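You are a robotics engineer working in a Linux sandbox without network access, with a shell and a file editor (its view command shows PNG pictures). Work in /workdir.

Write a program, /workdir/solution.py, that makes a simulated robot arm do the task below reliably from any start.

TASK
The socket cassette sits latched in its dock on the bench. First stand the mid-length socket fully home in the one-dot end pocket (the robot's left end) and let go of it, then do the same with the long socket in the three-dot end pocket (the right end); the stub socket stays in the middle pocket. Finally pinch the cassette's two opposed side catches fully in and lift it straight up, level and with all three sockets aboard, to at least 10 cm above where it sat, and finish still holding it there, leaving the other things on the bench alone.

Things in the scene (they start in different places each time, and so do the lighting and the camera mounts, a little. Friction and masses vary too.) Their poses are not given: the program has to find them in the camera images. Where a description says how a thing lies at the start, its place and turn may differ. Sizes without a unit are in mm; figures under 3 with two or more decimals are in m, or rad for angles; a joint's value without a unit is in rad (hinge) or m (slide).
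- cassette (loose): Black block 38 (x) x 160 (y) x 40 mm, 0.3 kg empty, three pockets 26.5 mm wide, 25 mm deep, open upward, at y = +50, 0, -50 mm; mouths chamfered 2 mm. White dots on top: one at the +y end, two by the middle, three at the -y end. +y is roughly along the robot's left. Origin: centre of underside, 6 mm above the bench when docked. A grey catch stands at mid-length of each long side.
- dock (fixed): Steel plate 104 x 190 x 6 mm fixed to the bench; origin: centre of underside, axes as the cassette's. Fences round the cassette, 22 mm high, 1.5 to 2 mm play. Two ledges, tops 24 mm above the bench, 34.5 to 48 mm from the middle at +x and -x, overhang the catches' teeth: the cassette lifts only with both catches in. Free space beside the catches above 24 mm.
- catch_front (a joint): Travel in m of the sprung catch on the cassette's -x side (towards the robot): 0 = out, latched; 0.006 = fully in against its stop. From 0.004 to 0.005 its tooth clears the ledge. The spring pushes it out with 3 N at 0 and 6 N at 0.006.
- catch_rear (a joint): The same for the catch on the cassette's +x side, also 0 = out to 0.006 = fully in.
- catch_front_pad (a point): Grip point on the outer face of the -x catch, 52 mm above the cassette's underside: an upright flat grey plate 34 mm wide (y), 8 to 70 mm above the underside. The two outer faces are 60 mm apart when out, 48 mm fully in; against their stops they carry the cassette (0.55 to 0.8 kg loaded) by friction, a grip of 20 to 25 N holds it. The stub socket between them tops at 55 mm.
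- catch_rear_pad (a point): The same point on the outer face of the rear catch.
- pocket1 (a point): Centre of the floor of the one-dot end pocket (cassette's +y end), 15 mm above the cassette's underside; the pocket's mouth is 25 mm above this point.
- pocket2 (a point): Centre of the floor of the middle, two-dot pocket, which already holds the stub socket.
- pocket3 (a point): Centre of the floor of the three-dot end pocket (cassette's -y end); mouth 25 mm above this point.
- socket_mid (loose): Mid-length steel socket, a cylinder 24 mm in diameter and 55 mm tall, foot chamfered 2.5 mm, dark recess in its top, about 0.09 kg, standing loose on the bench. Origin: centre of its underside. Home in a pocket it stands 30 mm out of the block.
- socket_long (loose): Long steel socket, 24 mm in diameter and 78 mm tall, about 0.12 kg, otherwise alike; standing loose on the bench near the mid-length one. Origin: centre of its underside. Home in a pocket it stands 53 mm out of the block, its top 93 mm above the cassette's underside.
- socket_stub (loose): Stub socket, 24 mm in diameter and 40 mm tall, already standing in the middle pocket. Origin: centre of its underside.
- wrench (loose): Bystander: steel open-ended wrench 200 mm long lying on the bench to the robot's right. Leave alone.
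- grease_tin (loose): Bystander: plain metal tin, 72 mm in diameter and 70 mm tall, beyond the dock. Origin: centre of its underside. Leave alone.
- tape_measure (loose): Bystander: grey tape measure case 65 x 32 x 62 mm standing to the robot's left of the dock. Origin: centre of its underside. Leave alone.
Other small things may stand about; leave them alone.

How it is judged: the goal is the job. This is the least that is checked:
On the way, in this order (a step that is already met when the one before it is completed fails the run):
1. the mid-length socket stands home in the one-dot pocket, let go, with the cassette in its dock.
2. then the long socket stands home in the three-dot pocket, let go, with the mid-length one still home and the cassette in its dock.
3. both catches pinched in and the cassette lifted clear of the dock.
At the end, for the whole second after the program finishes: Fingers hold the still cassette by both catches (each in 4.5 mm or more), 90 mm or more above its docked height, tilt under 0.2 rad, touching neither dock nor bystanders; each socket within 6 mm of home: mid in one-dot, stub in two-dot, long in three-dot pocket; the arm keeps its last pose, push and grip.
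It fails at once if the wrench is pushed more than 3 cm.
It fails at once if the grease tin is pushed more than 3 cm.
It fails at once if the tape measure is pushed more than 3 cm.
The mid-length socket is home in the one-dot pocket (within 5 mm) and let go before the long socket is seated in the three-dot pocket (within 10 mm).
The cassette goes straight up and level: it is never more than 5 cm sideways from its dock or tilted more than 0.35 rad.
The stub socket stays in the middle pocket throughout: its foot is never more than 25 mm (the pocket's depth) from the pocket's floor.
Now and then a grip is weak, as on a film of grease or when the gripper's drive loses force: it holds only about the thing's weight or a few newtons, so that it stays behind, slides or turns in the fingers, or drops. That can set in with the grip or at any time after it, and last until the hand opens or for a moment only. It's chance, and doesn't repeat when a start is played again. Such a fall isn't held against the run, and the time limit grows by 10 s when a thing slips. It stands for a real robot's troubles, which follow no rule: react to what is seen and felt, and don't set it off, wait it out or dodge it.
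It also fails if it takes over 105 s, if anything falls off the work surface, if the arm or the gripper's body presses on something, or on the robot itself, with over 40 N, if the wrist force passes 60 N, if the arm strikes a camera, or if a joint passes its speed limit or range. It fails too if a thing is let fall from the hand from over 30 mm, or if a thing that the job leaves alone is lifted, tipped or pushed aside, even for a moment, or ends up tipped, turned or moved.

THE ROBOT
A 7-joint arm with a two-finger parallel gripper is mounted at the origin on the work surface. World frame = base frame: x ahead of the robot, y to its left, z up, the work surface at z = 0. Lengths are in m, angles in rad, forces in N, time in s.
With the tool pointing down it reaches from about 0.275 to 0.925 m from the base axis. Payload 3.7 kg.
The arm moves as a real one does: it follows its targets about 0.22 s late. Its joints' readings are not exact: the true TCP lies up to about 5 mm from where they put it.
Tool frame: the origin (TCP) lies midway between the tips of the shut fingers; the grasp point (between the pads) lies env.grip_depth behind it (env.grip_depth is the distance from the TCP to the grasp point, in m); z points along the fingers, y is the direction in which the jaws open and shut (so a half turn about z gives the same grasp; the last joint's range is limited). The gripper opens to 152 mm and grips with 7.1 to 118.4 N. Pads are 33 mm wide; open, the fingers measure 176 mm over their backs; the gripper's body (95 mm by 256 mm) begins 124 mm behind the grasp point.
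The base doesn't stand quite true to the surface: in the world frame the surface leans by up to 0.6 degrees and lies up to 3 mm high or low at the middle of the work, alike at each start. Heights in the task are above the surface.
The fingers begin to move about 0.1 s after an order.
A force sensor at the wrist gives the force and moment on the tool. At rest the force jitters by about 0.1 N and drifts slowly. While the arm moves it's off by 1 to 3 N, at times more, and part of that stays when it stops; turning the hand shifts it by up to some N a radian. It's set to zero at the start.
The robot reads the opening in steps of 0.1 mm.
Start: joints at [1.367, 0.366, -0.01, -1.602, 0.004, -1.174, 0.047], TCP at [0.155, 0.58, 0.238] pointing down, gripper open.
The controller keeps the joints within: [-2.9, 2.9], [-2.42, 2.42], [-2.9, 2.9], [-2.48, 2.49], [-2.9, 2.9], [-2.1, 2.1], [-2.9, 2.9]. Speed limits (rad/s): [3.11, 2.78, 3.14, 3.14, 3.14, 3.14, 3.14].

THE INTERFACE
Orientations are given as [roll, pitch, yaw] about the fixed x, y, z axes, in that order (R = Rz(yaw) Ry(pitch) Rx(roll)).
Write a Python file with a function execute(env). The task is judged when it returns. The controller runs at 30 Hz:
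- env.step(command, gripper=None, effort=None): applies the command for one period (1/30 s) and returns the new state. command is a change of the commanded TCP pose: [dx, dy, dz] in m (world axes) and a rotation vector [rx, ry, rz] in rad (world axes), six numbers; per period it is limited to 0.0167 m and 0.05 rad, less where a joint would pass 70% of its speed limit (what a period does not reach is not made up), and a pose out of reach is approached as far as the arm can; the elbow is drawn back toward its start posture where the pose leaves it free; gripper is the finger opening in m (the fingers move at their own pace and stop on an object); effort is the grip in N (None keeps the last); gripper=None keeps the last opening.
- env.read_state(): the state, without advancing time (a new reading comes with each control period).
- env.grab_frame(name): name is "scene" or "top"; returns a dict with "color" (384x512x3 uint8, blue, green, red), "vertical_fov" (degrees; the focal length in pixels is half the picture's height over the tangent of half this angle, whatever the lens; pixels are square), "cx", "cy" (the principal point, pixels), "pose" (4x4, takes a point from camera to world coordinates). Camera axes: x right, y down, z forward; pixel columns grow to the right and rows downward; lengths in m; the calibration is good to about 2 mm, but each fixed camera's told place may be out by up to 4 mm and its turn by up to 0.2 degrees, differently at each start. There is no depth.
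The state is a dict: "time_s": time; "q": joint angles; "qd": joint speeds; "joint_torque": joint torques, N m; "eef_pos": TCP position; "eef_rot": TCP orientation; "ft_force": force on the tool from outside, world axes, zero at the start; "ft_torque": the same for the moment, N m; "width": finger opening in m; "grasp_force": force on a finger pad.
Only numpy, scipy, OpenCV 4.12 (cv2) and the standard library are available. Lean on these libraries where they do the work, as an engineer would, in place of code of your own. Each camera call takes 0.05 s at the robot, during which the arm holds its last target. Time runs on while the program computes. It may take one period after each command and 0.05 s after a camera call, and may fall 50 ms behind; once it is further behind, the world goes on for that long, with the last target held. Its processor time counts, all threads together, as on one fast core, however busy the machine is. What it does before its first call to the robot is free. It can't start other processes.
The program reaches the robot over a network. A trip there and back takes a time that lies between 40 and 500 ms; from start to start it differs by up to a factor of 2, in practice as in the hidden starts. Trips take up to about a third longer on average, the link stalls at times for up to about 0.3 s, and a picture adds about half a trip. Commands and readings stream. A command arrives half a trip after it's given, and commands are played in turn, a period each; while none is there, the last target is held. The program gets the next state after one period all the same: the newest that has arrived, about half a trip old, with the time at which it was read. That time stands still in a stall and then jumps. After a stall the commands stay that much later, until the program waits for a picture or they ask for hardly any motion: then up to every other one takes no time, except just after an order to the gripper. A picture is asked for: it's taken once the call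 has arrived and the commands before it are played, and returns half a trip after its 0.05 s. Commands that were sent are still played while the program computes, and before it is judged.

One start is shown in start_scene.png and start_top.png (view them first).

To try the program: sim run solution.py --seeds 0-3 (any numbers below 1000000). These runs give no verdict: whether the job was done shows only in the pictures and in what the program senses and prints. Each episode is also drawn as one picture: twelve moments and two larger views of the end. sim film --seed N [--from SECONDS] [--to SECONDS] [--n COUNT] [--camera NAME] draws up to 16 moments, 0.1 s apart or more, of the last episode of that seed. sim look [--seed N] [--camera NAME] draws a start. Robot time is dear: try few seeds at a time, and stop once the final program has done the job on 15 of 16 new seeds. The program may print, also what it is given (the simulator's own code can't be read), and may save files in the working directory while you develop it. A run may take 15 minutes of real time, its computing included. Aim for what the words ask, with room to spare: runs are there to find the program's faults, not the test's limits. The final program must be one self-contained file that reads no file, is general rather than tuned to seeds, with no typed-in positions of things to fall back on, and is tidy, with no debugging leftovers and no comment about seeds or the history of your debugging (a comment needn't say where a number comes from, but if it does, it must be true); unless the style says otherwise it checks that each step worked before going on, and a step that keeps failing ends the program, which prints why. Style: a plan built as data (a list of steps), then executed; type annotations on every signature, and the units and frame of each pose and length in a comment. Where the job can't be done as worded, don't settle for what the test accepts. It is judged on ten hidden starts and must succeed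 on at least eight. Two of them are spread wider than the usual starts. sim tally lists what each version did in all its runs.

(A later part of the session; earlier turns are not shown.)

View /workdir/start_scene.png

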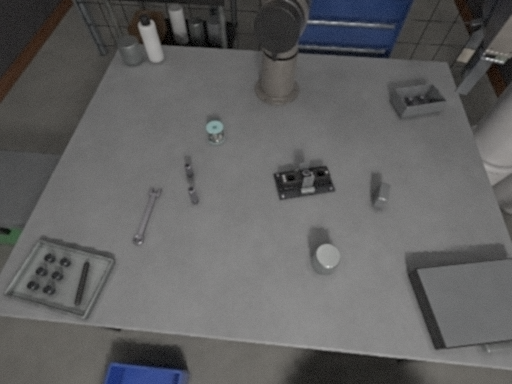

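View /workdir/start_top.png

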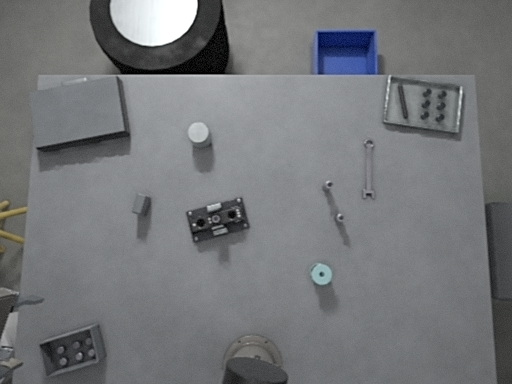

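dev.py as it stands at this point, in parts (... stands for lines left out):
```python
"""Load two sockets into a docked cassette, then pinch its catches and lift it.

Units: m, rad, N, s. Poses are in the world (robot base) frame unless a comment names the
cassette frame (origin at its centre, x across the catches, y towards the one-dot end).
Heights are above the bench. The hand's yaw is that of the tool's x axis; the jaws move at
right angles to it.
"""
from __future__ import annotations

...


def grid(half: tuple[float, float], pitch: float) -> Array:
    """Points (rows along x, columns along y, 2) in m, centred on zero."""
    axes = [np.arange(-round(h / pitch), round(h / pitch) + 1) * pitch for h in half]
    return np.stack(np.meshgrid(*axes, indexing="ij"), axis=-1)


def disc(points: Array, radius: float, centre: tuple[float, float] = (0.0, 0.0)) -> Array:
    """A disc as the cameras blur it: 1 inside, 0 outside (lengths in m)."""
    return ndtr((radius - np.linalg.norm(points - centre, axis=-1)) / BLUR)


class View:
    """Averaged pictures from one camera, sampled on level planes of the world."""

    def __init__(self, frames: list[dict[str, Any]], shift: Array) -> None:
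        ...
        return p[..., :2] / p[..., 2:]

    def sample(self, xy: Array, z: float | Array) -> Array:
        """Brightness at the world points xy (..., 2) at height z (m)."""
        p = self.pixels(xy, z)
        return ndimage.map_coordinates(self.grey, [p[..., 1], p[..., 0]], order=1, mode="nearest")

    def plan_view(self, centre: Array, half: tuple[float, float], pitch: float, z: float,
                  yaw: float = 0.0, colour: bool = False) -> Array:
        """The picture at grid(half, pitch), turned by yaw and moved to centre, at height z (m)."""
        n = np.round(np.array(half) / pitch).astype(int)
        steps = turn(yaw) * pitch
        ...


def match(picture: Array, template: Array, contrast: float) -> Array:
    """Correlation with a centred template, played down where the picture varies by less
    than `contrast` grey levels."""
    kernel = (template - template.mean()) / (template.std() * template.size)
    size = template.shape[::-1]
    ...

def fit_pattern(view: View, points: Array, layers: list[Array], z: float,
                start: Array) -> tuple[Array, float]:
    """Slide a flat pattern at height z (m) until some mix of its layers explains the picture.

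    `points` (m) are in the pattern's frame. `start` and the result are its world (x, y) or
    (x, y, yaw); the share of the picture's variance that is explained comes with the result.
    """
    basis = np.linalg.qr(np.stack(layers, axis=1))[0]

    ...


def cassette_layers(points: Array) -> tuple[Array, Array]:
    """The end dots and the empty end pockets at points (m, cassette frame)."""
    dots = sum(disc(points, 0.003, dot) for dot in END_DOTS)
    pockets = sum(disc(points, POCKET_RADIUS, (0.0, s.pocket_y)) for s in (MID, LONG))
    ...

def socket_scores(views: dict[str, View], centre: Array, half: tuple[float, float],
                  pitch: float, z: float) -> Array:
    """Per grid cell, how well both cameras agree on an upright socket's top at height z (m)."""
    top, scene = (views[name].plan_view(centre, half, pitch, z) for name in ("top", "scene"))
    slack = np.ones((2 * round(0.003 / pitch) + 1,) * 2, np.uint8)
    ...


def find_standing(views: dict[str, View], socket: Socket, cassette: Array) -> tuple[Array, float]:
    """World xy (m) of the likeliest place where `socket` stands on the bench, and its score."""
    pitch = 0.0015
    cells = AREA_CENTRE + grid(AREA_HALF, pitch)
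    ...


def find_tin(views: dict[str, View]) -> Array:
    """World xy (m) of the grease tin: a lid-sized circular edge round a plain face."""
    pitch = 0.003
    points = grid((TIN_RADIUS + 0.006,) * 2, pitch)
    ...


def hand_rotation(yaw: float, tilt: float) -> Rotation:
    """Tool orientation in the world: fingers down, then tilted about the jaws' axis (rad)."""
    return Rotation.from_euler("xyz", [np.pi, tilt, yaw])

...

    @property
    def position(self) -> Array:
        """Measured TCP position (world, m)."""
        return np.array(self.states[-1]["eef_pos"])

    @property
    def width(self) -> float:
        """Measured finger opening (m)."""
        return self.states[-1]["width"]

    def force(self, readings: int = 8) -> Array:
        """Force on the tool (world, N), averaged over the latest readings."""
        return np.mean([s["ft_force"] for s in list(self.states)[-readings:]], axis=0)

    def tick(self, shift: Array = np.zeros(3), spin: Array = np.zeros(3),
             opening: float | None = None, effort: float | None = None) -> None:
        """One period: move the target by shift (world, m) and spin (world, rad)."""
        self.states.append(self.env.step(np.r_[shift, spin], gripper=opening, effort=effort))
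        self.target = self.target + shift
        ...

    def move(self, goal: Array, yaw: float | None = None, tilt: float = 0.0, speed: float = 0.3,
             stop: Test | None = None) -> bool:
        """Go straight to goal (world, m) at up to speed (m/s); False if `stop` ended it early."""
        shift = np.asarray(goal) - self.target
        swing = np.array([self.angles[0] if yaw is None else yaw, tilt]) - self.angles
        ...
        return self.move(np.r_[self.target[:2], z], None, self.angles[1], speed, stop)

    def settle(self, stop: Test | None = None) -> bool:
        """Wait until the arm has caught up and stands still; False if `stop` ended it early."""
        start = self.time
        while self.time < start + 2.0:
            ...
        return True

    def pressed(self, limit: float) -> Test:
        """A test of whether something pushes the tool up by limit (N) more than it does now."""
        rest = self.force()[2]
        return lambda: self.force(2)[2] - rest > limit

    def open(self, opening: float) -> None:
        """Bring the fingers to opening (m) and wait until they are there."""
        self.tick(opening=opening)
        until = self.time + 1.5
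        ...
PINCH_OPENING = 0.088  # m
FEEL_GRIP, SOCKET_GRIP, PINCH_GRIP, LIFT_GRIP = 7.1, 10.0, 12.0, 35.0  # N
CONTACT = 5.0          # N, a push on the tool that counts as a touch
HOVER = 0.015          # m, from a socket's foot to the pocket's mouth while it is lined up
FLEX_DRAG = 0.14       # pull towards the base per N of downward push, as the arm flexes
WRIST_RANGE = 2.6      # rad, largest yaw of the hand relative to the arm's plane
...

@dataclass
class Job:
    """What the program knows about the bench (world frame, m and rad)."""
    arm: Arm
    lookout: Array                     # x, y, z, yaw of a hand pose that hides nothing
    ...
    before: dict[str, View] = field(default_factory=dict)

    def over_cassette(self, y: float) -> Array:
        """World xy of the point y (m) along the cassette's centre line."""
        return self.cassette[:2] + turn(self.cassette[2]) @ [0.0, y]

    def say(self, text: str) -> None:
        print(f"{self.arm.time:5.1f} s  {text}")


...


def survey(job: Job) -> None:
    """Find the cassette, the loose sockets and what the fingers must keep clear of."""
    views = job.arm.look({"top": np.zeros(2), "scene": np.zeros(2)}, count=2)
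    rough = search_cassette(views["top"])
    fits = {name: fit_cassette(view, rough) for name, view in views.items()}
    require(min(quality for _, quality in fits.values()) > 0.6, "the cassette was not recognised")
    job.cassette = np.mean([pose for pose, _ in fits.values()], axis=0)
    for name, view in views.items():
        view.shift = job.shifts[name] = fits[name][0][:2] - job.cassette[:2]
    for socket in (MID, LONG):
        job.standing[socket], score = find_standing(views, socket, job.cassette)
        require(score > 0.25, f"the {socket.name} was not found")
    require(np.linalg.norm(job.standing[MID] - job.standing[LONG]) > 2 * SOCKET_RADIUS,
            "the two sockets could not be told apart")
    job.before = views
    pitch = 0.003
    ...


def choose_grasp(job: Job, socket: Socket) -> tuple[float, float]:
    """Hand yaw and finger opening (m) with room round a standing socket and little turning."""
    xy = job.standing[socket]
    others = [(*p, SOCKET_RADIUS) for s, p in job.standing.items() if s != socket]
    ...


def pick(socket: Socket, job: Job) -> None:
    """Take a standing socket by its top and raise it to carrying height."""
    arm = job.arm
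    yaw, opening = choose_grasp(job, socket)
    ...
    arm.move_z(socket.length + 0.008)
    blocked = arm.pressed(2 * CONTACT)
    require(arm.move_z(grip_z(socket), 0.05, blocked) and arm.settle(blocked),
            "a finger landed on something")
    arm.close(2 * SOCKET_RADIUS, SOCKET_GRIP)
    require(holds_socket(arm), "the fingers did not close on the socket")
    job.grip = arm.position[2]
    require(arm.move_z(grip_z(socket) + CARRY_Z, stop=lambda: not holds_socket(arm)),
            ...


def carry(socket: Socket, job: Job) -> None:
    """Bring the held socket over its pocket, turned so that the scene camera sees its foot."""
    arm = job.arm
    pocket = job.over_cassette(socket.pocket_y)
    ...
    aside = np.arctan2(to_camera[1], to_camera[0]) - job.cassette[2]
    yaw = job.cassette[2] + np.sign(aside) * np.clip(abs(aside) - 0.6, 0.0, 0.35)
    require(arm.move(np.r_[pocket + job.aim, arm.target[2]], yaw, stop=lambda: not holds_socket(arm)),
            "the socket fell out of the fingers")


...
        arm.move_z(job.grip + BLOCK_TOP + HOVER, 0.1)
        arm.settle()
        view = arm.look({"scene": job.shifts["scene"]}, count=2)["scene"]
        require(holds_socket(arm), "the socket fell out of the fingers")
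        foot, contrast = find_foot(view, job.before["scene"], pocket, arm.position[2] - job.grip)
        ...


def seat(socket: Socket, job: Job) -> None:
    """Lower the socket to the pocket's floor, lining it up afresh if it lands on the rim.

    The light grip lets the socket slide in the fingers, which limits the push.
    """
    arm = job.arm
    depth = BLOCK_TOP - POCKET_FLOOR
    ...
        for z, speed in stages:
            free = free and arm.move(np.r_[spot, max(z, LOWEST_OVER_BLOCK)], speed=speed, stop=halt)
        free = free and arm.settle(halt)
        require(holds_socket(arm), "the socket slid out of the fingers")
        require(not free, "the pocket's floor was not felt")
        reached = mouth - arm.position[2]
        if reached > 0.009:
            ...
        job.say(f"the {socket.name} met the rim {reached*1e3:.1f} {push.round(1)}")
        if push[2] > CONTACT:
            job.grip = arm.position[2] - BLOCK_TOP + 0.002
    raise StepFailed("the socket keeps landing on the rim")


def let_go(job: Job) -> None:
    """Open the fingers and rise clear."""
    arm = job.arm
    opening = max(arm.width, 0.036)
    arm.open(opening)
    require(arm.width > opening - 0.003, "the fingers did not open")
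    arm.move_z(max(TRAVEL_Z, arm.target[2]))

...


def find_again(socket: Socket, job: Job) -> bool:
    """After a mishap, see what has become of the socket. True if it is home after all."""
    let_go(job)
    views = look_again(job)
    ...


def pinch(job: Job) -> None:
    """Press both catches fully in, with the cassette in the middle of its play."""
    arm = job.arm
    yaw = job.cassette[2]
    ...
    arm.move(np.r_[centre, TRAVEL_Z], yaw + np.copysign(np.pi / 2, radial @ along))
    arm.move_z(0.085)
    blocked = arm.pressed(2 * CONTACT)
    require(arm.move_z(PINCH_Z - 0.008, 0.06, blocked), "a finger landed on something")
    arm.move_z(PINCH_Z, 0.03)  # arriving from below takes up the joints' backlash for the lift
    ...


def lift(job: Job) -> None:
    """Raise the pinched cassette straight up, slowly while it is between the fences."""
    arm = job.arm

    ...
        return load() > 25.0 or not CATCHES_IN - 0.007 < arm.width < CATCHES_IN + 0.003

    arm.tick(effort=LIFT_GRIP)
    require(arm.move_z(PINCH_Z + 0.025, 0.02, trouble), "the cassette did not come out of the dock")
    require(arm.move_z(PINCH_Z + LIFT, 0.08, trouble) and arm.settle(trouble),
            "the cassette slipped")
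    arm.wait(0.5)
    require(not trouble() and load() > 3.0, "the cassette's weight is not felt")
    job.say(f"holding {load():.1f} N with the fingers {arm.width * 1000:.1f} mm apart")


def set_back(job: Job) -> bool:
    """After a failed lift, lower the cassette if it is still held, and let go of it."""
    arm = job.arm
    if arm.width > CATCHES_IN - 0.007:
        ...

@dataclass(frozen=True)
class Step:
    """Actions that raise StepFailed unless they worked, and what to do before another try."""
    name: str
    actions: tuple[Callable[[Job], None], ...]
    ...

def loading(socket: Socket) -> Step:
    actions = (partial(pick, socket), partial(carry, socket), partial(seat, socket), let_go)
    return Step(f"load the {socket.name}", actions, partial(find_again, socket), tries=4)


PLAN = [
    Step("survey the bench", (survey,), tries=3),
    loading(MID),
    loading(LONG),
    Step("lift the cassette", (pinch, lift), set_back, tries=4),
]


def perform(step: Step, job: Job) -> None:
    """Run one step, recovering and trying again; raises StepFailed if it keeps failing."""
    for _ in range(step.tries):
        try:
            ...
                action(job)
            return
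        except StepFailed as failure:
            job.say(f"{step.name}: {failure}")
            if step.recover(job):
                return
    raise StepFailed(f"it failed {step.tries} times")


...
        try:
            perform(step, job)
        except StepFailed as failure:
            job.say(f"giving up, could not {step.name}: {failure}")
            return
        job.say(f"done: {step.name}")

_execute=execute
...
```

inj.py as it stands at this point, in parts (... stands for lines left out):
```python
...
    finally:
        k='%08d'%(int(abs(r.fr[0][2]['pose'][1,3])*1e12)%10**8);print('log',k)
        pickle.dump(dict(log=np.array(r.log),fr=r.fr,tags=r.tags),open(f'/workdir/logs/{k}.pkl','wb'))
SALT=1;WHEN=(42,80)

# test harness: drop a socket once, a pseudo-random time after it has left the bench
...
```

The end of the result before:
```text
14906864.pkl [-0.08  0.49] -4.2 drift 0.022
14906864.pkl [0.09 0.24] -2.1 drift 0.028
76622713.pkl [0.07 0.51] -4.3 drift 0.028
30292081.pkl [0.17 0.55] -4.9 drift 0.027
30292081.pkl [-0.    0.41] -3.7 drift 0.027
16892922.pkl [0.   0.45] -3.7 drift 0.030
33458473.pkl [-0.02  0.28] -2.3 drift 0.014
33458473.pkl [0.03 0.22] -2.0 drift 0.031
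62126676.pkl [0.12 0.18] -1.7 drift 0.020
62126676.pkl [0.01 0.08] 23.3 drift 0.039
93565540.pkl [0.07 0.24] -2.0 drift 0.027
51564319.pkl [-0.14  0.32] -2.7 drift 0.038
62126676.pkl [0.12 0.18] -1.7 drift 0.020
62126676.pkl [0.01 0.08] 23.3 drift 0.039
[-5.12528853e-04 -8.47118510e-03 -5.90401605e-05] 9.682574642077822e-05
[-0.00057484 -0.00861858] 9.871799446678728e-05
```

```bash
cd /workdir; cat > solution.py <<'E'
"""Load two sockets into a docked cassette, then pinch its catches and lift it.

Units: m, rad, N, s. Poses are in the world (robot base) frame unless a comment names the
cassette frame (origin at its centre, x across the catches, y towards the one-dot end).
The things' heights are above the bench; the TCP's are world z. The hand's yaw is that of the
tool's x axis, and the jaws move at right angles to it.
"""
from __future__ import annotations

from collections import deque
from dataclasses import dataclass, field
from functools import partial
from typing import Any, Callable

import cv2
import numpy as np
from scipy import ndimage
from scipy.optimize import least_squares
from scipy.spatial.transform import Rotation
from scipy.special import ndtr

Array = np.ndarray
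Size = tuple[float, float]
Test = Callable[[], bool]
cv2.setNumThreads(1)


@dataclass(frozen=True)
class Socket:
    name: str
    length: float    # m
    pocket_y: float  # m, cassette frame: centre of the pocket it belongs in


MID = Socket("mid-length socket", 0.055, 0.050)
LONG = Socket("long socket", 0.078, -0.050)

# The things (m).
SOCKET_RADIUS, RECESS_RADIUS, FOOT_CHAMFER = 0.012, 0.0058, 0.0025
POCKET_RADIUS = 0.01325
POCKET_FLOOR, BLOCK_TOP = 0.021, 0.046  # heights while docked
CATCHES_IN = 0.048                      # over both catches, fully pinched
DOCK_HALF = (0.052, 0.095)              # cassette frame
DOCK_PLAY = 0.00175                     # each way
END_DOTS = ((0.0, 0.071), (-0.0095, -0.071), (0.0, -0.071), (0.0095, -0.071))  # cassette frame
TIN_RADIUS, TIN_HEIGHT = 0.036, 0.070


class StepFailed(Exception):
    """An action did not have the effect it should have."""


def require(condition: bool, complaint: str) -> None:
    if not condition:
        raise StepFailed(complaint)


def turn(yaw: float) -> Array:
    """Planar rotation matrix (yaw in rad)."""
    return np.array([[np.cos(yaw), -np.sin(yaw)], [np.sin(yaw), np.cos(yaw)]])


def bearing(xy: Array) -> float:
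    """Direction (rad) of a planar vector."""
    return float(np.arctan2(xy[1], xy[0]))


# ----------------------------------------------------------------------------- vision

AREA_CENTRE, AREA_HALF = np.array([0.53, 0.0]), (0.34, 0.56)  # m, world: the bench area searched
REACH = (0.275, 0.925)  # m from the base axis
BLUR = 0.0023           # m, the pictures' blur at the bench


def grid(half: Size, pitch: float) -> Array:
    """Points (rows along x, columns along y, 2) in m, centred on zero."""
    axes = [np.arange(-round(h / pitch), round(h / pitch) + 1) * pitch for h in half]
    return np.stack(np.meshgrid(*axes, indexing="ij"), axis=-1)


def peak(score: Array, cells: Array) -> Array:
    """The grid point (m) with the highest score."""
    return cells.reshape(-1, 2)[score.argmax()]


def disc(points: Array, radius: float, centre: Size = (0.0, 0.0)) -> Array:
    """A disc as the cameras blur it: 1 inside, 0 outside (lengths in m)."""
    return ndtr((radius - np.linalg.norm(points - centre, axis=-1)) / BLUR)


class View:
    """Averaged pictures from one camera, sampled on level planes of the world."""

    def __init__(self, frames: list[dict[str, Any]], shift: Array) -> None:
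        first = frames[0]
        self.colour = np.mean([f["color"] for f in frames], axis=0, dtype=np.float32)
        self.grey = self.colour.mean(axis=2)
        focal = self.grey.shape[0] / 2 / np.tan(np.radians(first["vertical_fov"]) / 2)
        lens = np.array([[focal, 0, first["cx"]], [0, focal, first["cy"]], [0, 0, 1]])
        self.matrix = lens @ np.linalg.inv(first["pose"])[:3]  # world (m) to pixels
        self.eye = np.array(first["pose"])[:2, 3]              # m, world xy of the camera
        self.shift = shift  # m, world xy: how far this camera sees things displaced

    def sample(self, xy: Array, z: float) -> Array:
        """Brightness at the world points xy (..., 2) at height z (m)."""
        m = self.matrix
        p = (xy + self.shift) @ m[:, :2].T + z * m[:, 2] + m[:, 3]
        rows_columns = [p[..., 1] / p[..., 2], p[..., 0] / p[..., 2]]
        return ndimage.map_coordinates(self.grey, rows_columns, float, order=1, mode="nearest")

    def plan_view(self, centre: Array, half: Size, pitch: float, z: float,
                  yaw: float = 0.0, colour: bool = False) -> Array:
        """The picture at grid(half, pitch), turned by yaw and moved to centre, at height z (m)."""
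        n = np.round(np.array(half) / pitch).astype(int)
        steps = turn(yaw) * pitch
        to_world = np.zeros((4, 3))
        to_world[:2, :2] = steps[:, ::-1]
        to_world[:, 2] = [*(centre + self.shift - steps @ n), z, 1.0]
        return cv2.warpPerspective(
            self.colour if colour else self.grey, self.matrix @ to_world,
            (2 * n[1] + 1, 2 * n[0] + 1), flags=cv2.INTER_LINEAR | cv2.WARP_INVERSE_MAP,
            borderMode=cv2.BORDER_REPLICATE)


Views = dict[str, View]


def match(picture: Array, template: Array, contrast: float) -> Array:
    """Correlation with a centred template, played down where the picture varies by less
    than `contrast` grey levels."""
    kernel = (template - template.mean()) / (template.std() * template.size)
    size = template.shape[::-1]
    level = picture - picture.mean()
    variance = cv2.blur(level * level, size) - cv2.blur(level, size) ** 2
    return cv2.filter2D(level, -1, kernel) / np.sqrt(np.maximum(variance, 0) + contrast ** 2)


def slopes(picture: Array) -> Array:
    """Smoothed brightness gradients per cell along the rows' and the columns' direction."""
    return np.array(np.gradient(cv2.GaussianBlur(picture, (0, 0), 1.0)))


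def fit_pattern(view: View, points: Array, layers: list[Array], z: float,
                start: Array) -> tuple[Array, float]:
    """Slide a flat pattern at height z (m) until some mix of its layers explains the picture.

    `points` (m) are in the pattern's frame. `start` and the result are its world (x, y) or
    (x, y, yaw); the share of the picture's variance that is explained comes with the result.
    """
    basis = np.linalg.qr(np.stack(layers, axis=1))[0]

    def misfit(pose: Array) -> Array:
        local = points @ turn(pose[2]).T if len(pose) == 3 else points
        seen = view.sample(pose[:2] + local, z)
        seen -= seen.mean()
        seen /= np.linalg.norm(seen) + 1e-6
        return seen - basis @ (basis.T @ seen)

    scale = np.array([0.001, 0.001, 0.015])[:len(start)]
    fit = least_squares(lambda d: misfit(start + (d - 1) * scale), np.ones(len(start)),
                        diff_step=0.05, xtol=1e-3, max_nfev=25)
    return start + (fit.x - 1) * scale, 1 - 2 * fit.cost


def cassette_layers(points: Array) -> tuple[Array, Array]:
    """The end dots and the empty end pockets at points (m, cassette frame)."""
    dots = sum(disc(points, 0.003, dot) for dot in END_DOTS)
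    pockets = sum(disc(points, POCKET_RADIUS, (0.0, s.pocket_y)) for s in (MID, LONG))
    return dots, pockets


def socket_top(points: Array) -> Array:
    """A socket's top from above, a bright ring round a dark recess, at points (m) about its axis."""
    return disc(points, SOCKET_RADIUS) - 1.6 * disc(points, RECESS_RADIUS)


def search_cassette(view: View) -> Array:
    """Rough world (x, y, yaw) of the cassette, its end pockets empty."""
    pitch, half = 0.0025, (0.4, 0.5)
    points = grid((0.018, 0.08), pitch)
    dots, pockets = cassette_layers(points)
    template = 1.8 * dots - 0.4 * pockets + 0.6 * socket_top(points)
    cells = grid(half, pitch)
    found = []
    for yaw in np.radians(np.arange(-72, 73, 4)):
        score = match(view.plan_view(AREA_CENTRE, half, pitch, BLOCK_TOP, yaw), template, 10.0)
        found.append((score.max(), *(AREA_CENTRE + turn(yaw) @ peak(score, cells)), yaw))
    return np.array(max(found)[1:])


def fit_cassette(view: View, rough: Array) -> tuple[Array, float]:
    """World (x, y, yaw) of the cassette from its two ends, and the fit's quality."""
    pitch, face, around = 0.001, (0.016, 0.079), (0.035, 0.1)
    points, cells = grid(face, pitch), grid(around, pitch)
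    dots, pockets = cassette_layers(points)
    picture = view.plan_view(rough[:2], around, pitch, BLOCK_TOP, rough[2])
    score = match(picture, 1.8 * dots - 0.4 * pockets, 5.0)
    score[np.abs(cells).max(axis=-1) > 0.016] = -1
    start = rough + [*turn(rough[2]) @ peak(score, cells), 0.0]
    ends = np.abs(points[..., 1]) > 0.032
    left = (points[..., 1] > 0).astype(float)
    layers = [dots * left, dots * (1 - left), pockets, left, 1 - left]
    return fit_pattern(view, points[ends], [layer[ends] for layer in layers], BLOCK_TOP, start)


def fit_socket_top(view: View, rough: Array, z: float) -> Array:
    """World xy (m) of a socket's top at height z (m), allowing for one-sided light and shadow."""
    points = grid((0.017, 0.017), 0.001).reshape(-1, 2)
    points = points[np.linalg.norm(points, axis=1) < 0.017]
    recess, body = disc(points, RECESS_RADIUS), disc(points, SOCKET_RADIUS)
    angle = np.arctan2(points[:, 1], points[:, 0])
    waves = [np.ones(len(points))] + [f(k * angle) for k in (1, 2) for f in (np.cos, np.sin)]
    layers = [recess] + [part * wave for part in (body - recess, 1 - body) for wave in waves]
    xy = fit_pattern(view, points, layers, z, rough)[0]
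    return xy if np.linalg.norm(xy - rough) < 0.005 else rough


def pit_depth(picture: Array, pitch: float) -> Array:
    """0 to 1: how clearly each cell (pitch in m) is darker than all of a socket's ring round it."""
    radius = np.linalg.norm(grid((0.0105, 0.0105), pitch), axis=-1)
    rim = cv2.erode(picture, (np.abs(radius - 0.009) < pitch / 2).astype(np.uint8))
    return np.clip((rim / (cv2.blur(picture, (3, 3)) + 1) - 1) / 0.15, 0, 1)


def recess_scores(picture: Array, pitch: float) -> Array:
    """0 to 1: how much each cell (pitch in m) looks like the dark recess in a socket's top."""
    spot = match(picture, -disc(grid((0.010, 0.010), pitch), RECESS_RADIUS), 4.0)
    return np.maximum(spot, 0) * pit_depth(picture, pitch)


def socket_scores(views: Views, centre: Array, half: Size, pitch: float, z: float) -> Array:
    """Per grid cell, how well both cameras agree on an upright socket's top at height z (m)."""
    top, scene = (views[name].plan_view(centre, half, pitch, z) for name in ("top", "scene"))
    slack = np.ones((2 * round(0.003 / pitch) + 1,) * 2, np.uint8)
    without_glints = np.minimum(top, 1.35 * np.median(views["top"].grey))
    ring = match(without_glints, socket_top(grid((0.015, 0.015), pitch)), 8.0)
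    ring = np.maximum(ring, 0) * cv2.dilate(pit_depth(top, pitch), slack)
    return np.sqrt(ring * cv2.dilate(recess_scores(scene, pitch), slack))


def coloured_cells(view: View, pitch: float) -> Array:
    """Mask over the searched area (pitch in m) of things that, unlike steel, have a colour."""
    colour = view.plan_view(AREA_CENTRE, AREA_HALF, pitch, MID.length, colour=True)
    colour = cv2.blur(colour, (5, 5)) + 20
    channels = cv2.split(colour / np.median(colour[::8, ::8], axis=(0, 1)))
    return np.minimum.reduce(channels) < 0.88 * np.maximum.reduce(channels)


def bench_cells(cells: Array, cassette: Array) -> Array:
    """Which world points (m) are within reach and not on the dock."""
    local = np.abs((cells - cassette[:2]) @ turn(cassette[2]))
    on_dock = (local[..., 0] < DOCK_HALF[0]) & (local[..., 1] < DOCK_HALF[1])
    radius = np.hypot(cells[..., 0], cells[..., 1])
    return ~on_dock & (radius > REACH[0]) & (radius < REACH[1])


def find_standing(views: Views, socket: Socket, cassette: Array) -> tuple[Array, float]:
    """World xy (m) of the likeliest place where `socket` stands on the bench, and its score."""
    pitch = 0.0015
    cells = AREA_CENTRE + grid(AREA_HALF, pitch)
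    coloured = ndimage.maximum_filter(coloured_cells(views["top"], pitch), round(0.024 / pitch))
    score = socket_scores(views, AREA_CENTRE, AREA_HALF, pitch, socket.length)
    score *= bench_cells(cells, cassette) & ~coloured
    fits = [fit_socket_top(view, peak(score, cells), socket.length) for view in views.values()]
    return np.mean(fits, axis=0), float(score.max())


def is_home(views: Views, socket: Socket, pocket: Array) -> bool:
    """Whether the socket's top shows over the pocket (world xy, m) at its seated height."""
    pitch, half = 0.0015, (0.024, 0.024)
    score = socket_scores(views, pocket, half, pitch, POCKET_FLOOR + socket.length)
    return bool(score[np.linalg.norm(grid(half, pitch), axis=-1) < 0.005].max() > 0.2)


def find_tin(views: Views) -> Array:
    """World xy (m) of the grease tin: a lid-sized circular edge round a plain face."""
    pitch = 0.003
    points = grid((TIN_RADIUS + 0.006,) * 2, pitch)
    radius = np.linalg.norm(points, axis=-1)
    rim, face = np.exp(-((radius - TIN_RADIUS) / pitch) ** 2), radius < TIN_RADIUS - 0.01
    rim, face = rim / rim.sum(), face / face.sum()
    double = 2 * np.arctan2(points[..., 1], points[..., 0])
    score = 0
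    for view in views.values():
        picture = view.plan_view(AREA_CENTRE, AREA_HALF, pitch, TIN_HEIGHT)
        gx, gy = cv2.Sobel(picture, -1, 0, 1) / 8, cv2.Sobel(picture, -1, 1, 0) / 8
        power = gx * gx + gy * gy + 2.0 ** 2
        score = score + (cv2.filter2D((gx * gx - gy * gy) / power, -1, rim * np.cos(double))
                         + cv2.filter2D(2 * gx * gy / power, -1, rim * np.sin(double))
                         - 0.5 * cv2.filter2D((gx * gx + gy * gy) / power, -1, face))
    return AREA_CENTRE + peak(score, grid(AREA_HALF, pitch))


def find_foot(view: View, empty: View, near: Array, z: float) -> Array | None:
    """World xy (m) of the foot of a held socket at height z (m), if it can be made out.

    In a level plane the socket's outline is a light, round-ended bar that points away from
    the camera; `empty` shows the dark cassette that lies behind it.
    """
    z += FOOT_CHAMFER
    axes = turn(bearing(near - view.eye))
    angles = np.radians(np.arange(80, 281, 10))
    normals = np.c_[np.cos(angles), np.sin(angles)] @ axes.T
    trials = near + grid((0.013, 0.013), 0.001).reshape(-1, 1, 2)
    inner, outer = (view.sample(trials + (SOCKET_RADIUS + d) * normals, z) for d in (-0.003, 0.003))
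    contrast = np.clip(np.log((inner + 10) / (outer + 10)), -0.1, 0.4).mean(axis=1)
    if contrast.max() < 0.12:
        return None
    xy = peak(contrast, trials)

    def inside(points: Array) -> Array:
        return SOCKET_RADIUS - np.hypot(np.minimum(points[:, 0], 0), points[:, 1])

    window = grid((0.02, 0.02), 0.001).reshape(-1, 2)
    window = window[(np.abs(inside(window)) < 0.006) & (window[:, 0] < 0.004)]
    seen, behind = (v.sample(xy + window @ axes.T, z) for v in (view, empty))

    def misfit(shift_mm: Array) -> Array:
        body = ndtr(inside(window - (shift_mm - 1) / 1000) / BLUR)
        layers = np.c_[body, body * window[:, 1], (1 - body) * behind]
        return seen - layers @ np.linalg.lstsq(layers, seen, rcond=None)[0]

    fit = least_squares(misfit, np.ones(2), bounds=(-2, 4), loss="soft_l1", f_scale=4.0, xtol=1e-3)
    return xy + axes @ (fit.x - 1) / 1000


def find_lying(views: Views, before: Views, socket: Socket, cassette: Array) -> Array | None:
    """World (x, y, heading) of the middle of a socket that has fallen over since `before`."""
    pitch, z = 0.002, SOCKET_RADIUS
    cells = AREA_CENTRE + grid(AREA_HALF, pitch)
    novelty = bench_cells(cells, cassette).astype(np.float32)
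    for name, view in views.items():
        now, then = (np.hypot(*slopes(v.plan_view(AREA_CENTRE, AREA_HALF, pitch, z)))
                     for v in (view, before[name]))
        novelty *= cv2.blur(np.clip((now - cv2.dilate(then, np.ones((3, 3)))) / 3, 0, 1), (15, 15))
    if novelty.max() < 0.5:
        return None
    near = peak(novelty, cells)

    pitch, area, half = 0.001, (0.085, 0.05), socket.length / 2
    cells = grid(area, pitch)
    too_far = np.linalg.norm(cells, axis=-1) > 0.04
    u, v = np.abs(grid((half + 0.004, 0.016), pitch)).transpose(2, 0, 1)
    sides, ends, shaft = (mask / mask.sum() for mask in (
        (u < half - 0.003) & (np.abs(v - SOCKET_RADIUS) < 0.0015),
        (np.abs(u - half) < 0.0015) & (v < SOCKET_RADIUS - 0.003),
        (u < half - 0.006) & (v < SOCKET_RADIUS)))
    found = []
    for heading in np.radians(np.arange(0, 180, 4)):
        along, across = sum(np.sqrt(np.abs(slopes(view.plan_view(near, area, pitch, z, heading))))
                            for view in views.values())
        score = cv2.filter2D(across, -1, sides + shaft) + cv2.filter2D(along, -1, ends - 1.5 * shaft)
        score[too_far] = 0
        found.append((score.max(), *(near + turn(heading) @ peak(score, cells)), heading))
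    return np.array(max(found)[1:])


# ----------------------------------------------------------------------------- arm

PERIOD = 1 / 30   # s
LAG = 0.55        # s from a command until its effect is read back
TURN_SPEED = 1.0  # rad/s
PAD_HALF, FINGER_THICKNESS = 0.0165, 0.012  # m


def hand_rotation(yaw: float, tilt: float) -> Rotation:
    """Tool orientation in the world: fingers down, then tilted about the jaws' axis (rad)."""
    return Rotation.from_euler("xyz", [np.pi, tilt, yaw])


class Arm:
    """Streams smooth motions and keeps track of the commanded TCP pose."""

    def __init__(self, env: Any) -> None:
        self.env = env
        self.states = deque([env.read_state()] * 8, maxlen=8)
        self.target = self.position  # m, world
        self.rotation = Rotation.from_euler("xyz", self.states[-1]["eef_rot"])
        self.angles = np.array([self.states[-1]["eef_rot"][2], 0.0])  # rad: yaw and tilt

    @property
    def time(self) -> float:
        return self.states[-1]["time_s"]

    @property
    def position(self) -> Array:
        """Measured TCP position (world, m)."""
        return np.array(self.states[-1]["eef_pos"])

    @property
    def width(self) -> float:
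        """Measured finger opening (m)."""
        return self.states[-1]["width"]

    def force(self, readings: int = 4) -> Array:
        """Force on the tool (world, N), averaged over the latest readings."""
        return np.mean([s["ft_force"] for s in list(self.states)[-readings:]], axis=0)

    def rate(self, key: str) -> float:
        """How fast a reading has lately changed, per s; infinite while the link stalls."""
        old, new = self.states[-5], self.states[-1]
        span = new["time_s"] - old["time_s"]
        return float(np.abs(np.subtract(new[key], old[key])).max() / span) if span > 0.09 else np.inf

    def pressed(self, limit: float) -> Test:
        """A test of whether something pushes the tool up by limit (N) more than it does now."""
        rest = self.force(8)[2]
        return lambda: self.force(2)[2] - rest > limit

    def tick(self, shift: Array = np.zeros(3), spin: Array = np.zeros(3),
             opening: float | None = None, effort: float | None = None) -> None:
        """One period: move the target by shift (world, m) and spin (world, rad)."""
        self.states.append(self.env.step(np.r_[shift, spin], gripper=opening, effort=effort))
        self.target = self.target + shift
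        self.rotation = Rotation.from_rotvec(spin) * self.rotation

    def wait(self, seconds: float, until: Test = lambda: False) -> None:
        """Hold the target until the test holds or the readings are that much newer."""
        end = self.time + seconds
        while self.time < end and not until():
            self.tick()

    def move(self, goal: Array, yaw: float | None = None, tilt: float | None = None,
             speed: float = 0.3, stop: Test = lambda: False) -> bool:
        """Go straight to goal (world, m) at up to speed (m/s); False if `stop` ended it early."""
        shift = np.asarray(goal) - self.target
        swing = np.array([0.0 if new is None else new - old
                          for new, old in zip((yaw, tilt), self.angles)])
        cruise = max(np.linalg.norm(shift) / speed, np.linalg.norm(swing) / TURN_SPEED, PERIOD)
        ramp = np.clip(2.5 * speed, PERIOD, 0.4)
        shares = np.convolve(np.ones(int(np.ceil(cruise / PERIOD))), np.ones(round(ramp / PERIOD)))
        for share in shares / shares.sum():
            if stop():
                return False
            self.angles = self.angles + share * swing
            self.tick(share * shift, (hand_rotation(*self.angles) * self.rotation.inv()).as_rotvec())
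        return True

    def move_z(self, z: float, speed: float = 0.15, stop: Test = lambda: False) -> bool:
        """Go straight up or down to the TCP height z (world, m)."""
        return self.move(np.r_[self.target[:2], z], speed=speed, stop=stop)

    def settle(self, stop: Test = lambda: False) -> bool:
        """Wait until the arm has caught up and stands still; False if `stop` ended it early."""
        def arrived() -> bool:
            return self.rate("eef_pos") < 0.006 and np.linalg.norm(self.position - self.target) < 0.006

        self.wait(LAG, stop)
        self.wait(1.5, lambda: stop() or arrived())
        return not stop()

    def open(self, opening: float) -> None:
        """Bring the fingers to opening (m) and wait until they are there."""
        self.tick(opening=opening)
        self.wait(1.5, lambda: abs(self.width - opening) < 0.002)

    def close(self, size: float, effort: float) -> None:
        """Close gently, with effort (N), on a thing of that size (m)."""
        for opening in np.arange(self.width, size - 0.004, -0.05 * PERIOD):
            self.tick(opening=opening, effort=effort)
        self.tick(opening=0.0, effort=effort)
        self.wait(LAG)
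        self.wait(1.0, lambda: self.rate("width") < 0.003)

    def look(self, name: str, shift: Array) -> View:
        """Two pictures from the named camera; shift (world xy, m) is as in View."""
        view = View([self.env.grab_frame(name) for _ in range(2)], shift)
        self.states.append(self.env.read_state())
        return view


# ----------------------------------------------------------------------------- the job

BENCH_SLOPE = -0.0086  # rise of the bench per m of world y, measured with the arm
TRAVEL_Z = 0.125       # m, TCP height at which the empty hand clears everything
CARRY_Z = 0.100        # m, height of a carried socket's foot
GRIP_OVERLAP = 0.018   # m of an upright socket's length that lies between the fingers
HOVER = 0.015          # m, from a socket's foot to the pocket's mouth while it is lined up
PINCH_Z, LIFT = 0.046, 0.140  # m: the TCP's height on the catches, and how far it then rises
RELEASE_OPENING, PINCH_OPENING = 0.036, 0.088  # m
FEEL_GRIP, SOCKET_GRIP, PINCH_GRIP, LIFT_GRIP = 7.1, 10.0, 12.0, 35.0  # N
CONTACT = 5.0          # N, a push on the tool that counts as a touch
FLEX_DRAG = 0.14       # the force towards the base that comes with each N of downward push


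@dataclass
class Job:
    """What the program knows about the bench (world frame, m and rad)."""
    arm: Arm
    lookout: Array  # x, y, z, yaw of a hand pose that hides nothing from the cameras
    first: Views = field(default_factory=dict)                      # the bench as it was found
    cassette: Array = field(default_factory=lambda: np.zeros(3))    # x, y, yaw
    standing: dict[Socket, Array] = field(default_factory=dict)     # xy of the loose sockets
    fixtures: list[tuple[float, ...]] = field(default_factory=list)  # discs to avoid: x, y, radius
    aim: Array = field(default_factory=lambda: np.zeros(2))  # xy from a pocket to the TCP over it
    grip: float = 0.0     # height of the TCP above the held socket's foot
    unladen: float = 0.0  # N, upward force reading before the cassette is gripped

    def over_cassette(self, y: float) -> Array:
        """World xy of the point y (m) along the cassette's centre line."""
        return self.cassette[:2] + turn(self.cassette[2]) @ [0.0, y]

    def look(self, name: str) -> View:
        return self.arm.look(name, self.first[name].shift)

    def clearance(self, socket: Socket, xy: Array, yaw: float, half: Size) -> float:
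        """Least gap (m) from a rectangle at xy, yaw, of that half size, to all but `socket`."""
        others = [(*p, SOCKET_RADIUS) for s, p in self.standing.items() if s != socket]
        discs = np.array(self.fixtures + others)
        outside = np.maximum(np.abs((discs[:, :2] - xy) @ turn(yaw)) - half, 0)
        return float((np.linalg.norm(outside, axis=1) - discs[:, 2]).min())

    def say(self, text: str) -> None:
        print(f"{self.arm.time:5.1f} s  {text}")


def bench_z(xy: Array) -> float:
    """World z (m) of the bench at xy (world, m)."""
    return BENCH_SLOPE * xy[1]


def footprint(opening: float) -> Size:
    """Half size (m, tool x and y) of the fingers at that opening (m)."""
    return PAD_HALF, opening / 2 + FINGER_THICKNESS


def socket_lost(arm: Arm) -> bool:
    return abs(arm.width - 2 * SOCKET_RADIUS) > 0.003


def lower_fingers(arm: Arm, z: float, speed: float) -> None:
    """Lower the open fingers to z (world, m) at speed (m/s), backing off if they meet anything."""
    blocked = arm.pressed(2 * CONTACT)
    if not (arm.move_z(z, speed, blocked) and arm.settle(blocked)):
        arm.move_z(TRAVEL_Z)
        raise StepFailed("a finger landed on something")


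def grip_socket(arm: Arm, effort: float = SOCKET_GRIP) -> None:
    arm.close(2 * SOCKET_RADIUS, effort)
    require(not socket_lost(arm), "the fingers did not close on the socket")


def survey(job: Job) -> None:
    """Find the cassette, the loose sockets and what the fingers must keep clear of."""
    views = job.first = {name: job.arm.look(name, np.zeros(2)) for name in ("top", "scene")}
    rough = search_cassette(views["top"])
    fits = {name: fit_cassette(view, rough) for name, view in views.items()}
    require(min(quality for _, quality in fits.values()) > 0.6, "the cassette was not recognised")
    job.cassette = np.mean([pose for pose, _ in fits.values()], axis=0)
    for name, view in views.items():  # make the two cameras agree at the cassette
        view.shift = fits[name][0][:2] - job.cassette[:2]
    for socket in (MID, LONG):
        job.standing[socket], score = find_standing(views, socket, job.cassette)
        require(score > 0.25, f"the {socket.name} was not found")
    require(np.linalg.norm(job.standing[MID] - job.standing[LONG]) > 2 * SOCKET_RADIUS,
            "the two sockets could not be told apart")
    pitch = 0.004
    coloured = (AREA_CENTRE + grid(AREA_HALF, pitch))[coloured_cells(views["top"], pitch)]
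    job.fixtures = ([(*find_tin(views), TIN_RADIUS), (*job.cassette[:2], 0.035)]
                    + [(*job.over_cassette(y), 0.023) for y in np.linspace(-0.066, 0.066, 9)]
                    + [(*xy, pitch) for xy in coloured])


def choose_grasp(socket: Socket, job: Job) -> tuple[float, float]:
    """Hand yaw and finger opening (m) with room round a standing socket and little turning."""
    def merit(grasp: tuple[float, float]) -> float:
        yaw, opening = grasp
        gap = job.clearance(socket, job.standing[socket], yaw, footprint(opening))
        return min(gap, 0.015) + 0.3 * opening - 0.002 * abs(yaw - job.cassette[2])

    yaws = job.cassette[2] + np.radians(np.arange(-90, 91, 15))
    return max(((yaw, opening) for yaw in yaws for opening in (0.044, 0.050, 0.056)), key=merit)


def pick(socket: Socket, job: Job) -> None:
    """Take a standing socket by its top and raise it to carrying height."""
    arm, xy = job.arm, job.standing[socket]
    top = bench_z(xy) + socket.length
    yaw, opening = choose_grasp(socket, job)
    arm.tick(opening=opening)
    arm.move(np.r_[xy, TRAVEL_Z], yaw, tilt=0.0, speed=0.35)
    arm.move_z(top + 0.008)
    lower_fingers(arm, top - GRIP_OVERLAP, 0.05)
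    grip_socket(arm)
    job.grip = arm.position[2] - bench_z(xy)
    require(arm.move_z(job.grip + CARRY_Z, stop=partial(socket_lost, arm)),
            "the socket slipped out of the fingers")


def carry(socket: Socket, job: Job) -> None:
    """Bring the held socket over its pocket, turned so that the scene camera sees its foot."""
    arm, pocket = job.arm, job.over_cassette(socket.pocket_y)
    aside = bearing(job.first["scene"].eye - pocket) - job.cassette[2]
    yaw = job.cassette[2] + np.sign(aside) * np.clip(abs(aside) - 0.6, 0.0, 0.35)
    require(arm.move(np.r_[pocket + job.aim, arm.target[2]], yaw, speed=0.2,
                     stop=partial(socket_lost, arm)), "the socket fell out of the fingers")


def line_up(pocket: Array, mouth: float, job: Job) -> Array:
    """Look at the hovering socket's foot; return the TCP xy (world, m) that centres it.

    `pocket` is a world xy; `mouth` is the TCP's world z with the foot at the pocket's mouth (m).
    """
    arm = job.arm
    for _ in range(3):
        arm.move_z(mouth + HOVER, 0.1)
        arm.settle()
        arm.wait(2.0, lambda: arm.rate("q") < 0.025)  # the TCP wanders while the elbow drifts back
        view = job.look("scene")
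        require(not socket_lost(arm), "the socket fell out of the fingers")
        foot = find_foot(view, job.first["scene"], pocket, BLOCK_TOP + arm.position[2] - mouth)
        if foot is None:
            job.say("the socket's foot cannot be made out; going by the first pictures")
            return arm.target[:2]
        spot = arm.position[:2] + pocket - foot
        if np.linalg.norm(pocket - foot) < 0.006:
            break
        # Approach again from higher up, so that the joints' backlash is taken up downwards.
        arm.move(np.r_[spot, arm.target[2] + 0.012], speed=0.05)
    return spot


def seat(socket: Socket, job: Job) -> None:
    """Lower the socket to the pocket's floor, lining it up afresh if it lands on the rim.

    The light grip lets the socket slide in the fingers, which limits the push.
    """
    arm, pocket = job.arm, job.over_cassette(socket.pocket_y)
    depth = BLOCK_TOP - POCKET_FLOOR
    block = bench_z(pocket) + BLOCK_TOP
    mouth = block + job.grip
    stages = ((0.003, 0.02), (-0.008, 0.016), (0.005 - depth, 0.025), (-0.006 - depth, 0.008))
    for _ in range(4):
        spot = line_up(pocket, mouth, job)
        pressed = arm.pressed(CONTACT)

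        def halt() -> bool:
            return pressed() or socket_lost(arm)

        free = all(arm.move(np.r_[spot, max(mouth + above, block + 0.003)], speed=speed, stop=halt)
                   for above, speed in stages) and arm.settle(halt)
        require(not socket_lost(arm), "the socket slid out of the fingers")
        require(not free, "the pocket's floor was not felt")
        reached = mouth - arm.position[2]
        job.say(f"the {socket.name} touched down {reached * 1000:.0f} mm below the pocket's mouth")
        if reached > 0.008:
            job.aim = spot - pocket
            require(reached > depth - 0.004, "the socket stopped short of the pocket's floor")
            return
        arm.settle()
        if pressed():  # it rests on the chamfer, which shows how far it has slid in the fingers
            mouth = arm.position[2] + 0.001
    raise StepFailed("the socket keeps landing on the rim")


def let_go(job: Job) -> None:
    """Open the fingers and rise clear."""
    arm = job.arm
    opening = max(arm.width, RELEASE_OPENING)
    arm.open(opening)
    require(arm.width > opening - 0.003, "the fingers did not open")
    arm.move_z(max(TRAVEL_Z, arm.target[2]))


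def free_spot(socket: Socket, job: Job) -> Array:
    """World xy (m) of bare bench with room for the hand to lean towards and away from the base."""
    def merit(xy: Array) -> float:
        patch = job.first["top"].plan_view(xy, (0.07, 0.05), 0.003, 0.0, bearing(xy))
        clutter = np.mean(np.hypot(*slopes(patch)) > 2.0)
        gap = job.clearance(socket, xy, bearing(xy), (0.18, 0.13))
        return min(gap, 0.02) - clutter - 0.02 * np.linalg.norm(xy - job.cassette[:2])

    to_the_right = bearing(job.cassette[:2]) - np.arange(0.3, 1.1, 0.05)
    return max((turn(angle)[:, 0] * radius for angle in to_the_right
                for radius in (0.54, 0.58, 0.62)), key=merit)


def top_points_outwards(socket: Socket, job: Job) -> bool:
    """Tip the held, lying socket's outer end up to the scene camera and look for the recess."""
    arm, tilt = job.arm, 0.7
    arm.move(arm.target, tilt=-tilt)
    arm.settle()
    end = arm.position + hand_rotation(*arm.angles).apply([socket.length / 2, 0.0, -0.005])
    pitch, half = 0.0015, (0.036, 0.036)
    score = recess_scores(job.look("scene").plan_view(end[:2], half, pitch, end[2]), pitch)
    require(not socket_lost(arm), "the socket fell out of the fingers")
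    best = score[np.linalg.norm(grid(half, pitch), axis=-1) < 0.014].max()
    job.say(f"recess {best:.2f}")
    return bool(best > 0.4)


def stand_up(socket: Socket, pose: Array, job: Job) -> None:
    """Stand a socket that lies at pose (world x, y, heading) on its foot on a free spot.

    It is laid down in line with the arm, then gripped with the hand leaning over its top end;
    swinging the hand through a right angle brings it upright.
    """
    arm, xy = job.arm, pose[:2]
    lost = partial(socket_lost, arm)
    yaw = bearing(xy) + (pose[2] - bearing(xy) + np.pi / 2) % np.pi - np.pi / 2
    roomy = [opening for opening in (0.060, 0.050, 0.042)
             if job.clearance(socket, xy, yaw, footprint(opening)) > 0.005]
    require(bool(roomy), f"the {socket.name} lies too close to something else to be picked up")
    arm.tick(opening=roomy[0])
    arm.move(np.r_[xy, TRAVEL_Z], yaw, speed=0.35)
    arm.move_z(0.035)
    lower_fingers(arm, bench_z(xy) + 0.006, 0.04)
    grip_socket(arm, 2 * SOCKET_GRIP)
    spot = free_spot(socket, job)
    bench = bench_z(spot)
    require(arm.move_z(CARRY_Z, stop=lost)
            and arm.move(np.r_[spot, CARRY_Z], bearing(spot), speed=0.25, stop=lost),
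            "the socket fell out of the fingers")
    lean = 1.0 if top_points_outwards(socket, job) else -1.0

    arm.move(np.r_[spot, bench + 0.025], tilt=0.0, speed=0.15)
    arm.move_z(bench + 0.007, 0.03)
    arm.settle()
    arm.open(0.044)
    arm.move_z(bench + 0.03)
    arm.move(arm.target, tilt=lean * np.radians(42))
    lower_fingers(arm, bench + 0.016, 0.02)
    grip_socket(arm, 1.5 * SOCKET_GRIP)

    upright = bench + socket.length / 2
    require(arm.move_z(upright + 0.035, stop=lost)
            and arm.move(arm.target, tilt=-lean * np.radians(48), stop=lost)
            and arm.move_z(upright + 0.016, 0.05, lost) and arm.settle(lost),
            "the socket fell out of the fingers")
    pressed = arm.pressed(0.6 * CONTACT)
    landed = not (arm.move_z(bench + 0.016, 0.01, pressed) and arm.settle(pressed))
    job.say(f"stood {(arm.position[2]-upright)*1e3:.1f}")
    arm.open(0.05)
    arm.move_z(TRAVEL_Z)
    require(landed, "the bench was not felt under the socket")
    job.standing[socket] = spot


def find_again(socket: Socket, job: Job) -> bool:
    """After a mishap, see what has become of the socket. True if it is home after all."""
    for _ in range(3):
        let_go(job)
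        job.arm.move(job.lookout[:3], job.lookout[3], tilt=0.0, speed=0.4)
        job.arm.settle()
        views = {name: job.look(name) for name in job.first}
        if is_home(views, socket, job.over_cassette(socket.pocket_y)):
            return True
        xy, score = find_standing(views, socket, job.cassette)
        if score > 0.4:
            job.standing[socket] = xy
            return False
        pose = find_lying(views, job.first, socket, job.cassette)
        require(pose is not None, f"the {socket.name} is nowhere to be seen on the open bench")
        job.say(f"the {socket.name} has fallen over")
        try:
            stand_up(socket, pose, job)
            return False
        except StepFailed as failure:
            job.say(f"standing it up: {failure}")
    raise StepFailed(f"the {socket.name} could not be stood up again")


def pinch(job: Job) -> None:
    """Press both catches fully in, with the cassette in the middle of its play."""
    arm = job.arm
    across, along = turn(job.cassette[2]).T
    centre = job.over_cassette(job.aim @ along)
    outwards = centre / np.linalg.norm(centre)
    arm.wait(0.2)
    arm.tick(opening=PINCH_OPENING)
    arm.move(np.r_[centre, TRAVEL_Z], job.cassette[2] + np.copysign(np.pi / 2, outwards @ along))
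    arm.move_z(0.085)
    lower_fingers(arm, PINCH_Z - 0.008, 0.06)
    arm.move_z(PINCH_Z, 0.03)  # arriving from below takes up the joints' backlash for the lift
    arm.settle()
    rest = arm.force()
    job.unladen = rest[2]
    arm.close(CATCHES_IN, FEEL_GRIP)
    for _ in range(3):
        push = arm.force() - rest
        sideways = (push[:2] + FLEX_DRAG * push[2] * outwards) @ across
        if abs(sideways) < 3.0:  # not pressed against a fence
            break
        shift = np.sign(sideways) * (DOCK_PLAY + np.clip(arm.width - CATCHES_IN, 0.0, 0.008) / 2)
        arm.move(arm.target + np.r_[shift * across, 0.0], speed=0.02)
        arm.settle()
    arm.tick(effort=PINCH_GRIP)
    arm.wait(LAG)
    arm.wait(0.5, lambda: arm.width < CATCHES_IN + 0.001)
    require(-0.004 < arm.width - CATCHES_IN < 0.001,
            f"the catches are not in: the fingers are {arm.width * 1000:.0f} mm apart")


def lift(job: Job) -> None:
    """Raise the pinched cassette straight up, slowly while it is between the fences."""
    arm = job.arm

    def load() -> float:
        return job.unladen - arm.force()[2]

    def trouble() -> bool:
        return load() > 25.0 or not -0.007 < arm.width - CATCHES_IN < 0.002

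    arm.tick(effort=LIFT_GRIP)
    require(arm.move_z(PINCH_Z + 0.025, 0.02, trouble), "the cassette did not come out of the dock")
    require(arm.move_z(PINCH_Z + LIFT, 0.08, trouble) and arm.settle(trouble),
            "the cassette slipped")
    arm.wait(0.5)
    require(not trouble() and load() > 3.0, "the cassette's weight is not felt")
    job.say(f"holding {load():.1f} N with the fingers {arm.width * 1000:.1f} mm apart")


def set_back(job: Job) -> bool:
    """After a failed lift, lower the cassette if it is still held, and let go of it."""
    arm = job.arm
    if CATCHES_IN - 0.007 < arm.width < PINCH_OPENING - 0.007:
        arm.move_z(PINCH_Z, 0.025, lambda: arm.force(2)[2] - job.unladen > CONTACT)
    arm.open(PINCH_OPENING)
    arm.move_z(TRAVEL_Z)
    return False


# ----------------------------------------------------------------------------- the plan

@dataclass(frozen=True)
class Step:
    """Actions that raise StepFailed unless they worked, and what to do before another try."""
    name: str
    actions: tuple[Callable[[Job], None], ...]
    recover: Callable[[Job], bool] = lambda job: False  # True: the step is done after all
    tries: int = 4


def loading(socket: Socket) -> Step:
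    actions = (partial(pick, socket), partial(carry, socket), partial(seat, socket), let_go)
    return Step(f"load the {socket.name}", actions, partial(find_again, socket))


PLAN = [
    Step("survey the bench", (survey,)),
    loading(MID),
    loading(LONG),
    Step("lift the cassette", (pinch, lift), set_back),
]


def perform(step: Step, job: Job) -> None:
    """Run one step, recovering and trying again; raises StepFailed if it keeps failing."""
    for _ in range(step.tries):
        try:
            for action in step.actions:
                action(job)
            return
        except StepFailed as failure:
            job.say(f"{step.name}: {failure}")
            if step.recover(job):
                return
    raise StepFailed(f"it failed {step.tries} times")


def execute(env: Any) -> None:
    arm = Arm(env)
    job = Job(arm, lookout=np.r_[arm.target, arm.angles[0]])
    for step in PLAN:
        try:
            perform(step, job)
        except StepFailed as failure:
            job.say(f"giving up, could not {step.name}: {failure}")
            return
        job.say(f"done: {step.name}")
E
cat solution.py part_rec.py > dev.py; (cat dev.py; echo "SALT=1;WHEN=(42,80)"; cat part_inj.py) > inj.py; rm logs/*; sim run inj.py --seeds 21,22,24,27 | grep -v "done: surv\|drawn\|printed"
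```

```text
seed 21: ran (102.96 s, 0.55 s of it while the program computed)
  peaks (forces smoothed over 0.04 s; joint_speed as a share of its limit): {'wrist_N': 22.32, 'joint_speed': 0.6}
    INJECT 0 68
     11.1 s  load the mid-length socket: the socket fell out of the fingers
     16.4 s  the mid-length socket has fallen over
     29.4 s  recess 0.76
     47.4 s  stood 4.0
     69.7 s  the socket's foot cannot be made out; going by the first pictures
     70.3 s  the mid-length socket touched down -24 mm below the pocket's mouth
     75.7 s  the socket's foot cannot be made out; going by the first pictures
     77.7 s  the mid-length socket touched down 1 mm below the pocket's mouth
     83.0 s  the socket's foot cannot be made out; going by the first pictures
     85.0 s  the mid-length socket touched down 1 mm below the pocket's mouth
     90.3 s  the socket's foot cannot be made out; going by the first pictures
     92.3 s  the mid-length socket touched down 1 mm below the pocket's mouth
     94.4 s  load the mid-length socket: the socket keeps landing on the rim
    100.9 s  giving up, could not load the mid-length socket: the mid-length socket is nowhere to be seen on the open bench
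    log 85727247
seed 22: stopped at 105.01 s: out of time (105.01 s, 0.52 s of it while the program computed)
  peaks (forces smoothed over 0.04 s; joint_speed as a share of its limit): {'wrist_N': 22.58, 'joint_speed': 0.68}
    INJECT 0 61
     11.8 s  load the mid-length socket: the socket fell out of the fingers
     17.9 s  the mid-length socket has fallen over
     31.7 s  recess 0.73
     49.9 s  stood 2.0
     72.5 s  the socket's foot cannot be made out; going by the first pictures
     73.0 s  the mid-length socket touched down -23 mm below the pocket's mouth
     78.5 s  the socket's foot cannot be made out; going by the first pictures
     80.3 s  the mid-length socket touched down 1 mm below the pocket's mouth
     85.8 s  the socket's foot cannot be made out; going by the first pictures
     87.5 s  the mid-length socket touched down 1 mm below the pocket's mouth
     93.0 s  the socket's foot cannot be made out; going by the first pictures
     94.8 s  the mid-length socket touched down 1 mm below the pocket's mouth
     96.9 s  load the mid-length socket: the socket keeps landing on the rim
    104.1 s  giving up, could not load the mid-length socket: the mid-length socket is nowhere to be seen on the open bench
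    log 23235917
seed 24: stopped at 115.01 s: out of time (115.01 s, 0.62 s of it while the program computed)
  peaks (forces smoothed over 0.04 s; joint_speed as a share of its limit): {'wrist_N': 24.12, 'joint_speed': 0.7}
     16.5 s  the mid-length socket touched down 25 mm below the pocket's mouth
     17.8 s  done: load the mid-length socket
    INJECT 1 60
     25.1 s  load the long socket: the socket fell out of the fingers
     31.5 s  the long socket has fallen over
     39.6 s  standing it up: the socket fell out of the fingers
     46.3 s  the long socket has fallen over
     58.7 s  recess 0.81
     72.1 s  stood -1.5
     87.9 s  the long socket touched down 1 mm below the pocket's mouth
    103.1 s  the long socket touched down 1 mm below the pocket's mouth
    log 93565540
seed 27: stopped at 105.01 s: out of time (105.01 s, 0.46 s of it while the program computed)
  peaks (forces smoothed over 0.04 s; joint_speed as a share of its limit): {'wrist_N': 21.09, 'joint_speed': 0.67}
     16.7 s  the mid-length socket touched down 25 mm below the pocket's mouth
     18.0 s  done: load the mid-length socket
    INJECT 1 50
     26.7 s  load the long socket: the socket fell out of the fingers
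     31.8 s  the long socket has fallen over
     44.3 s  recess 0.58
     57.3 s  stood -0.4
     80.7 s  the long socket touched down 1 mm below the pocket's mouth
     94.8 s  the long socket touched down 1 mm below the pocket's mouth
    log 51564319
4 run
```

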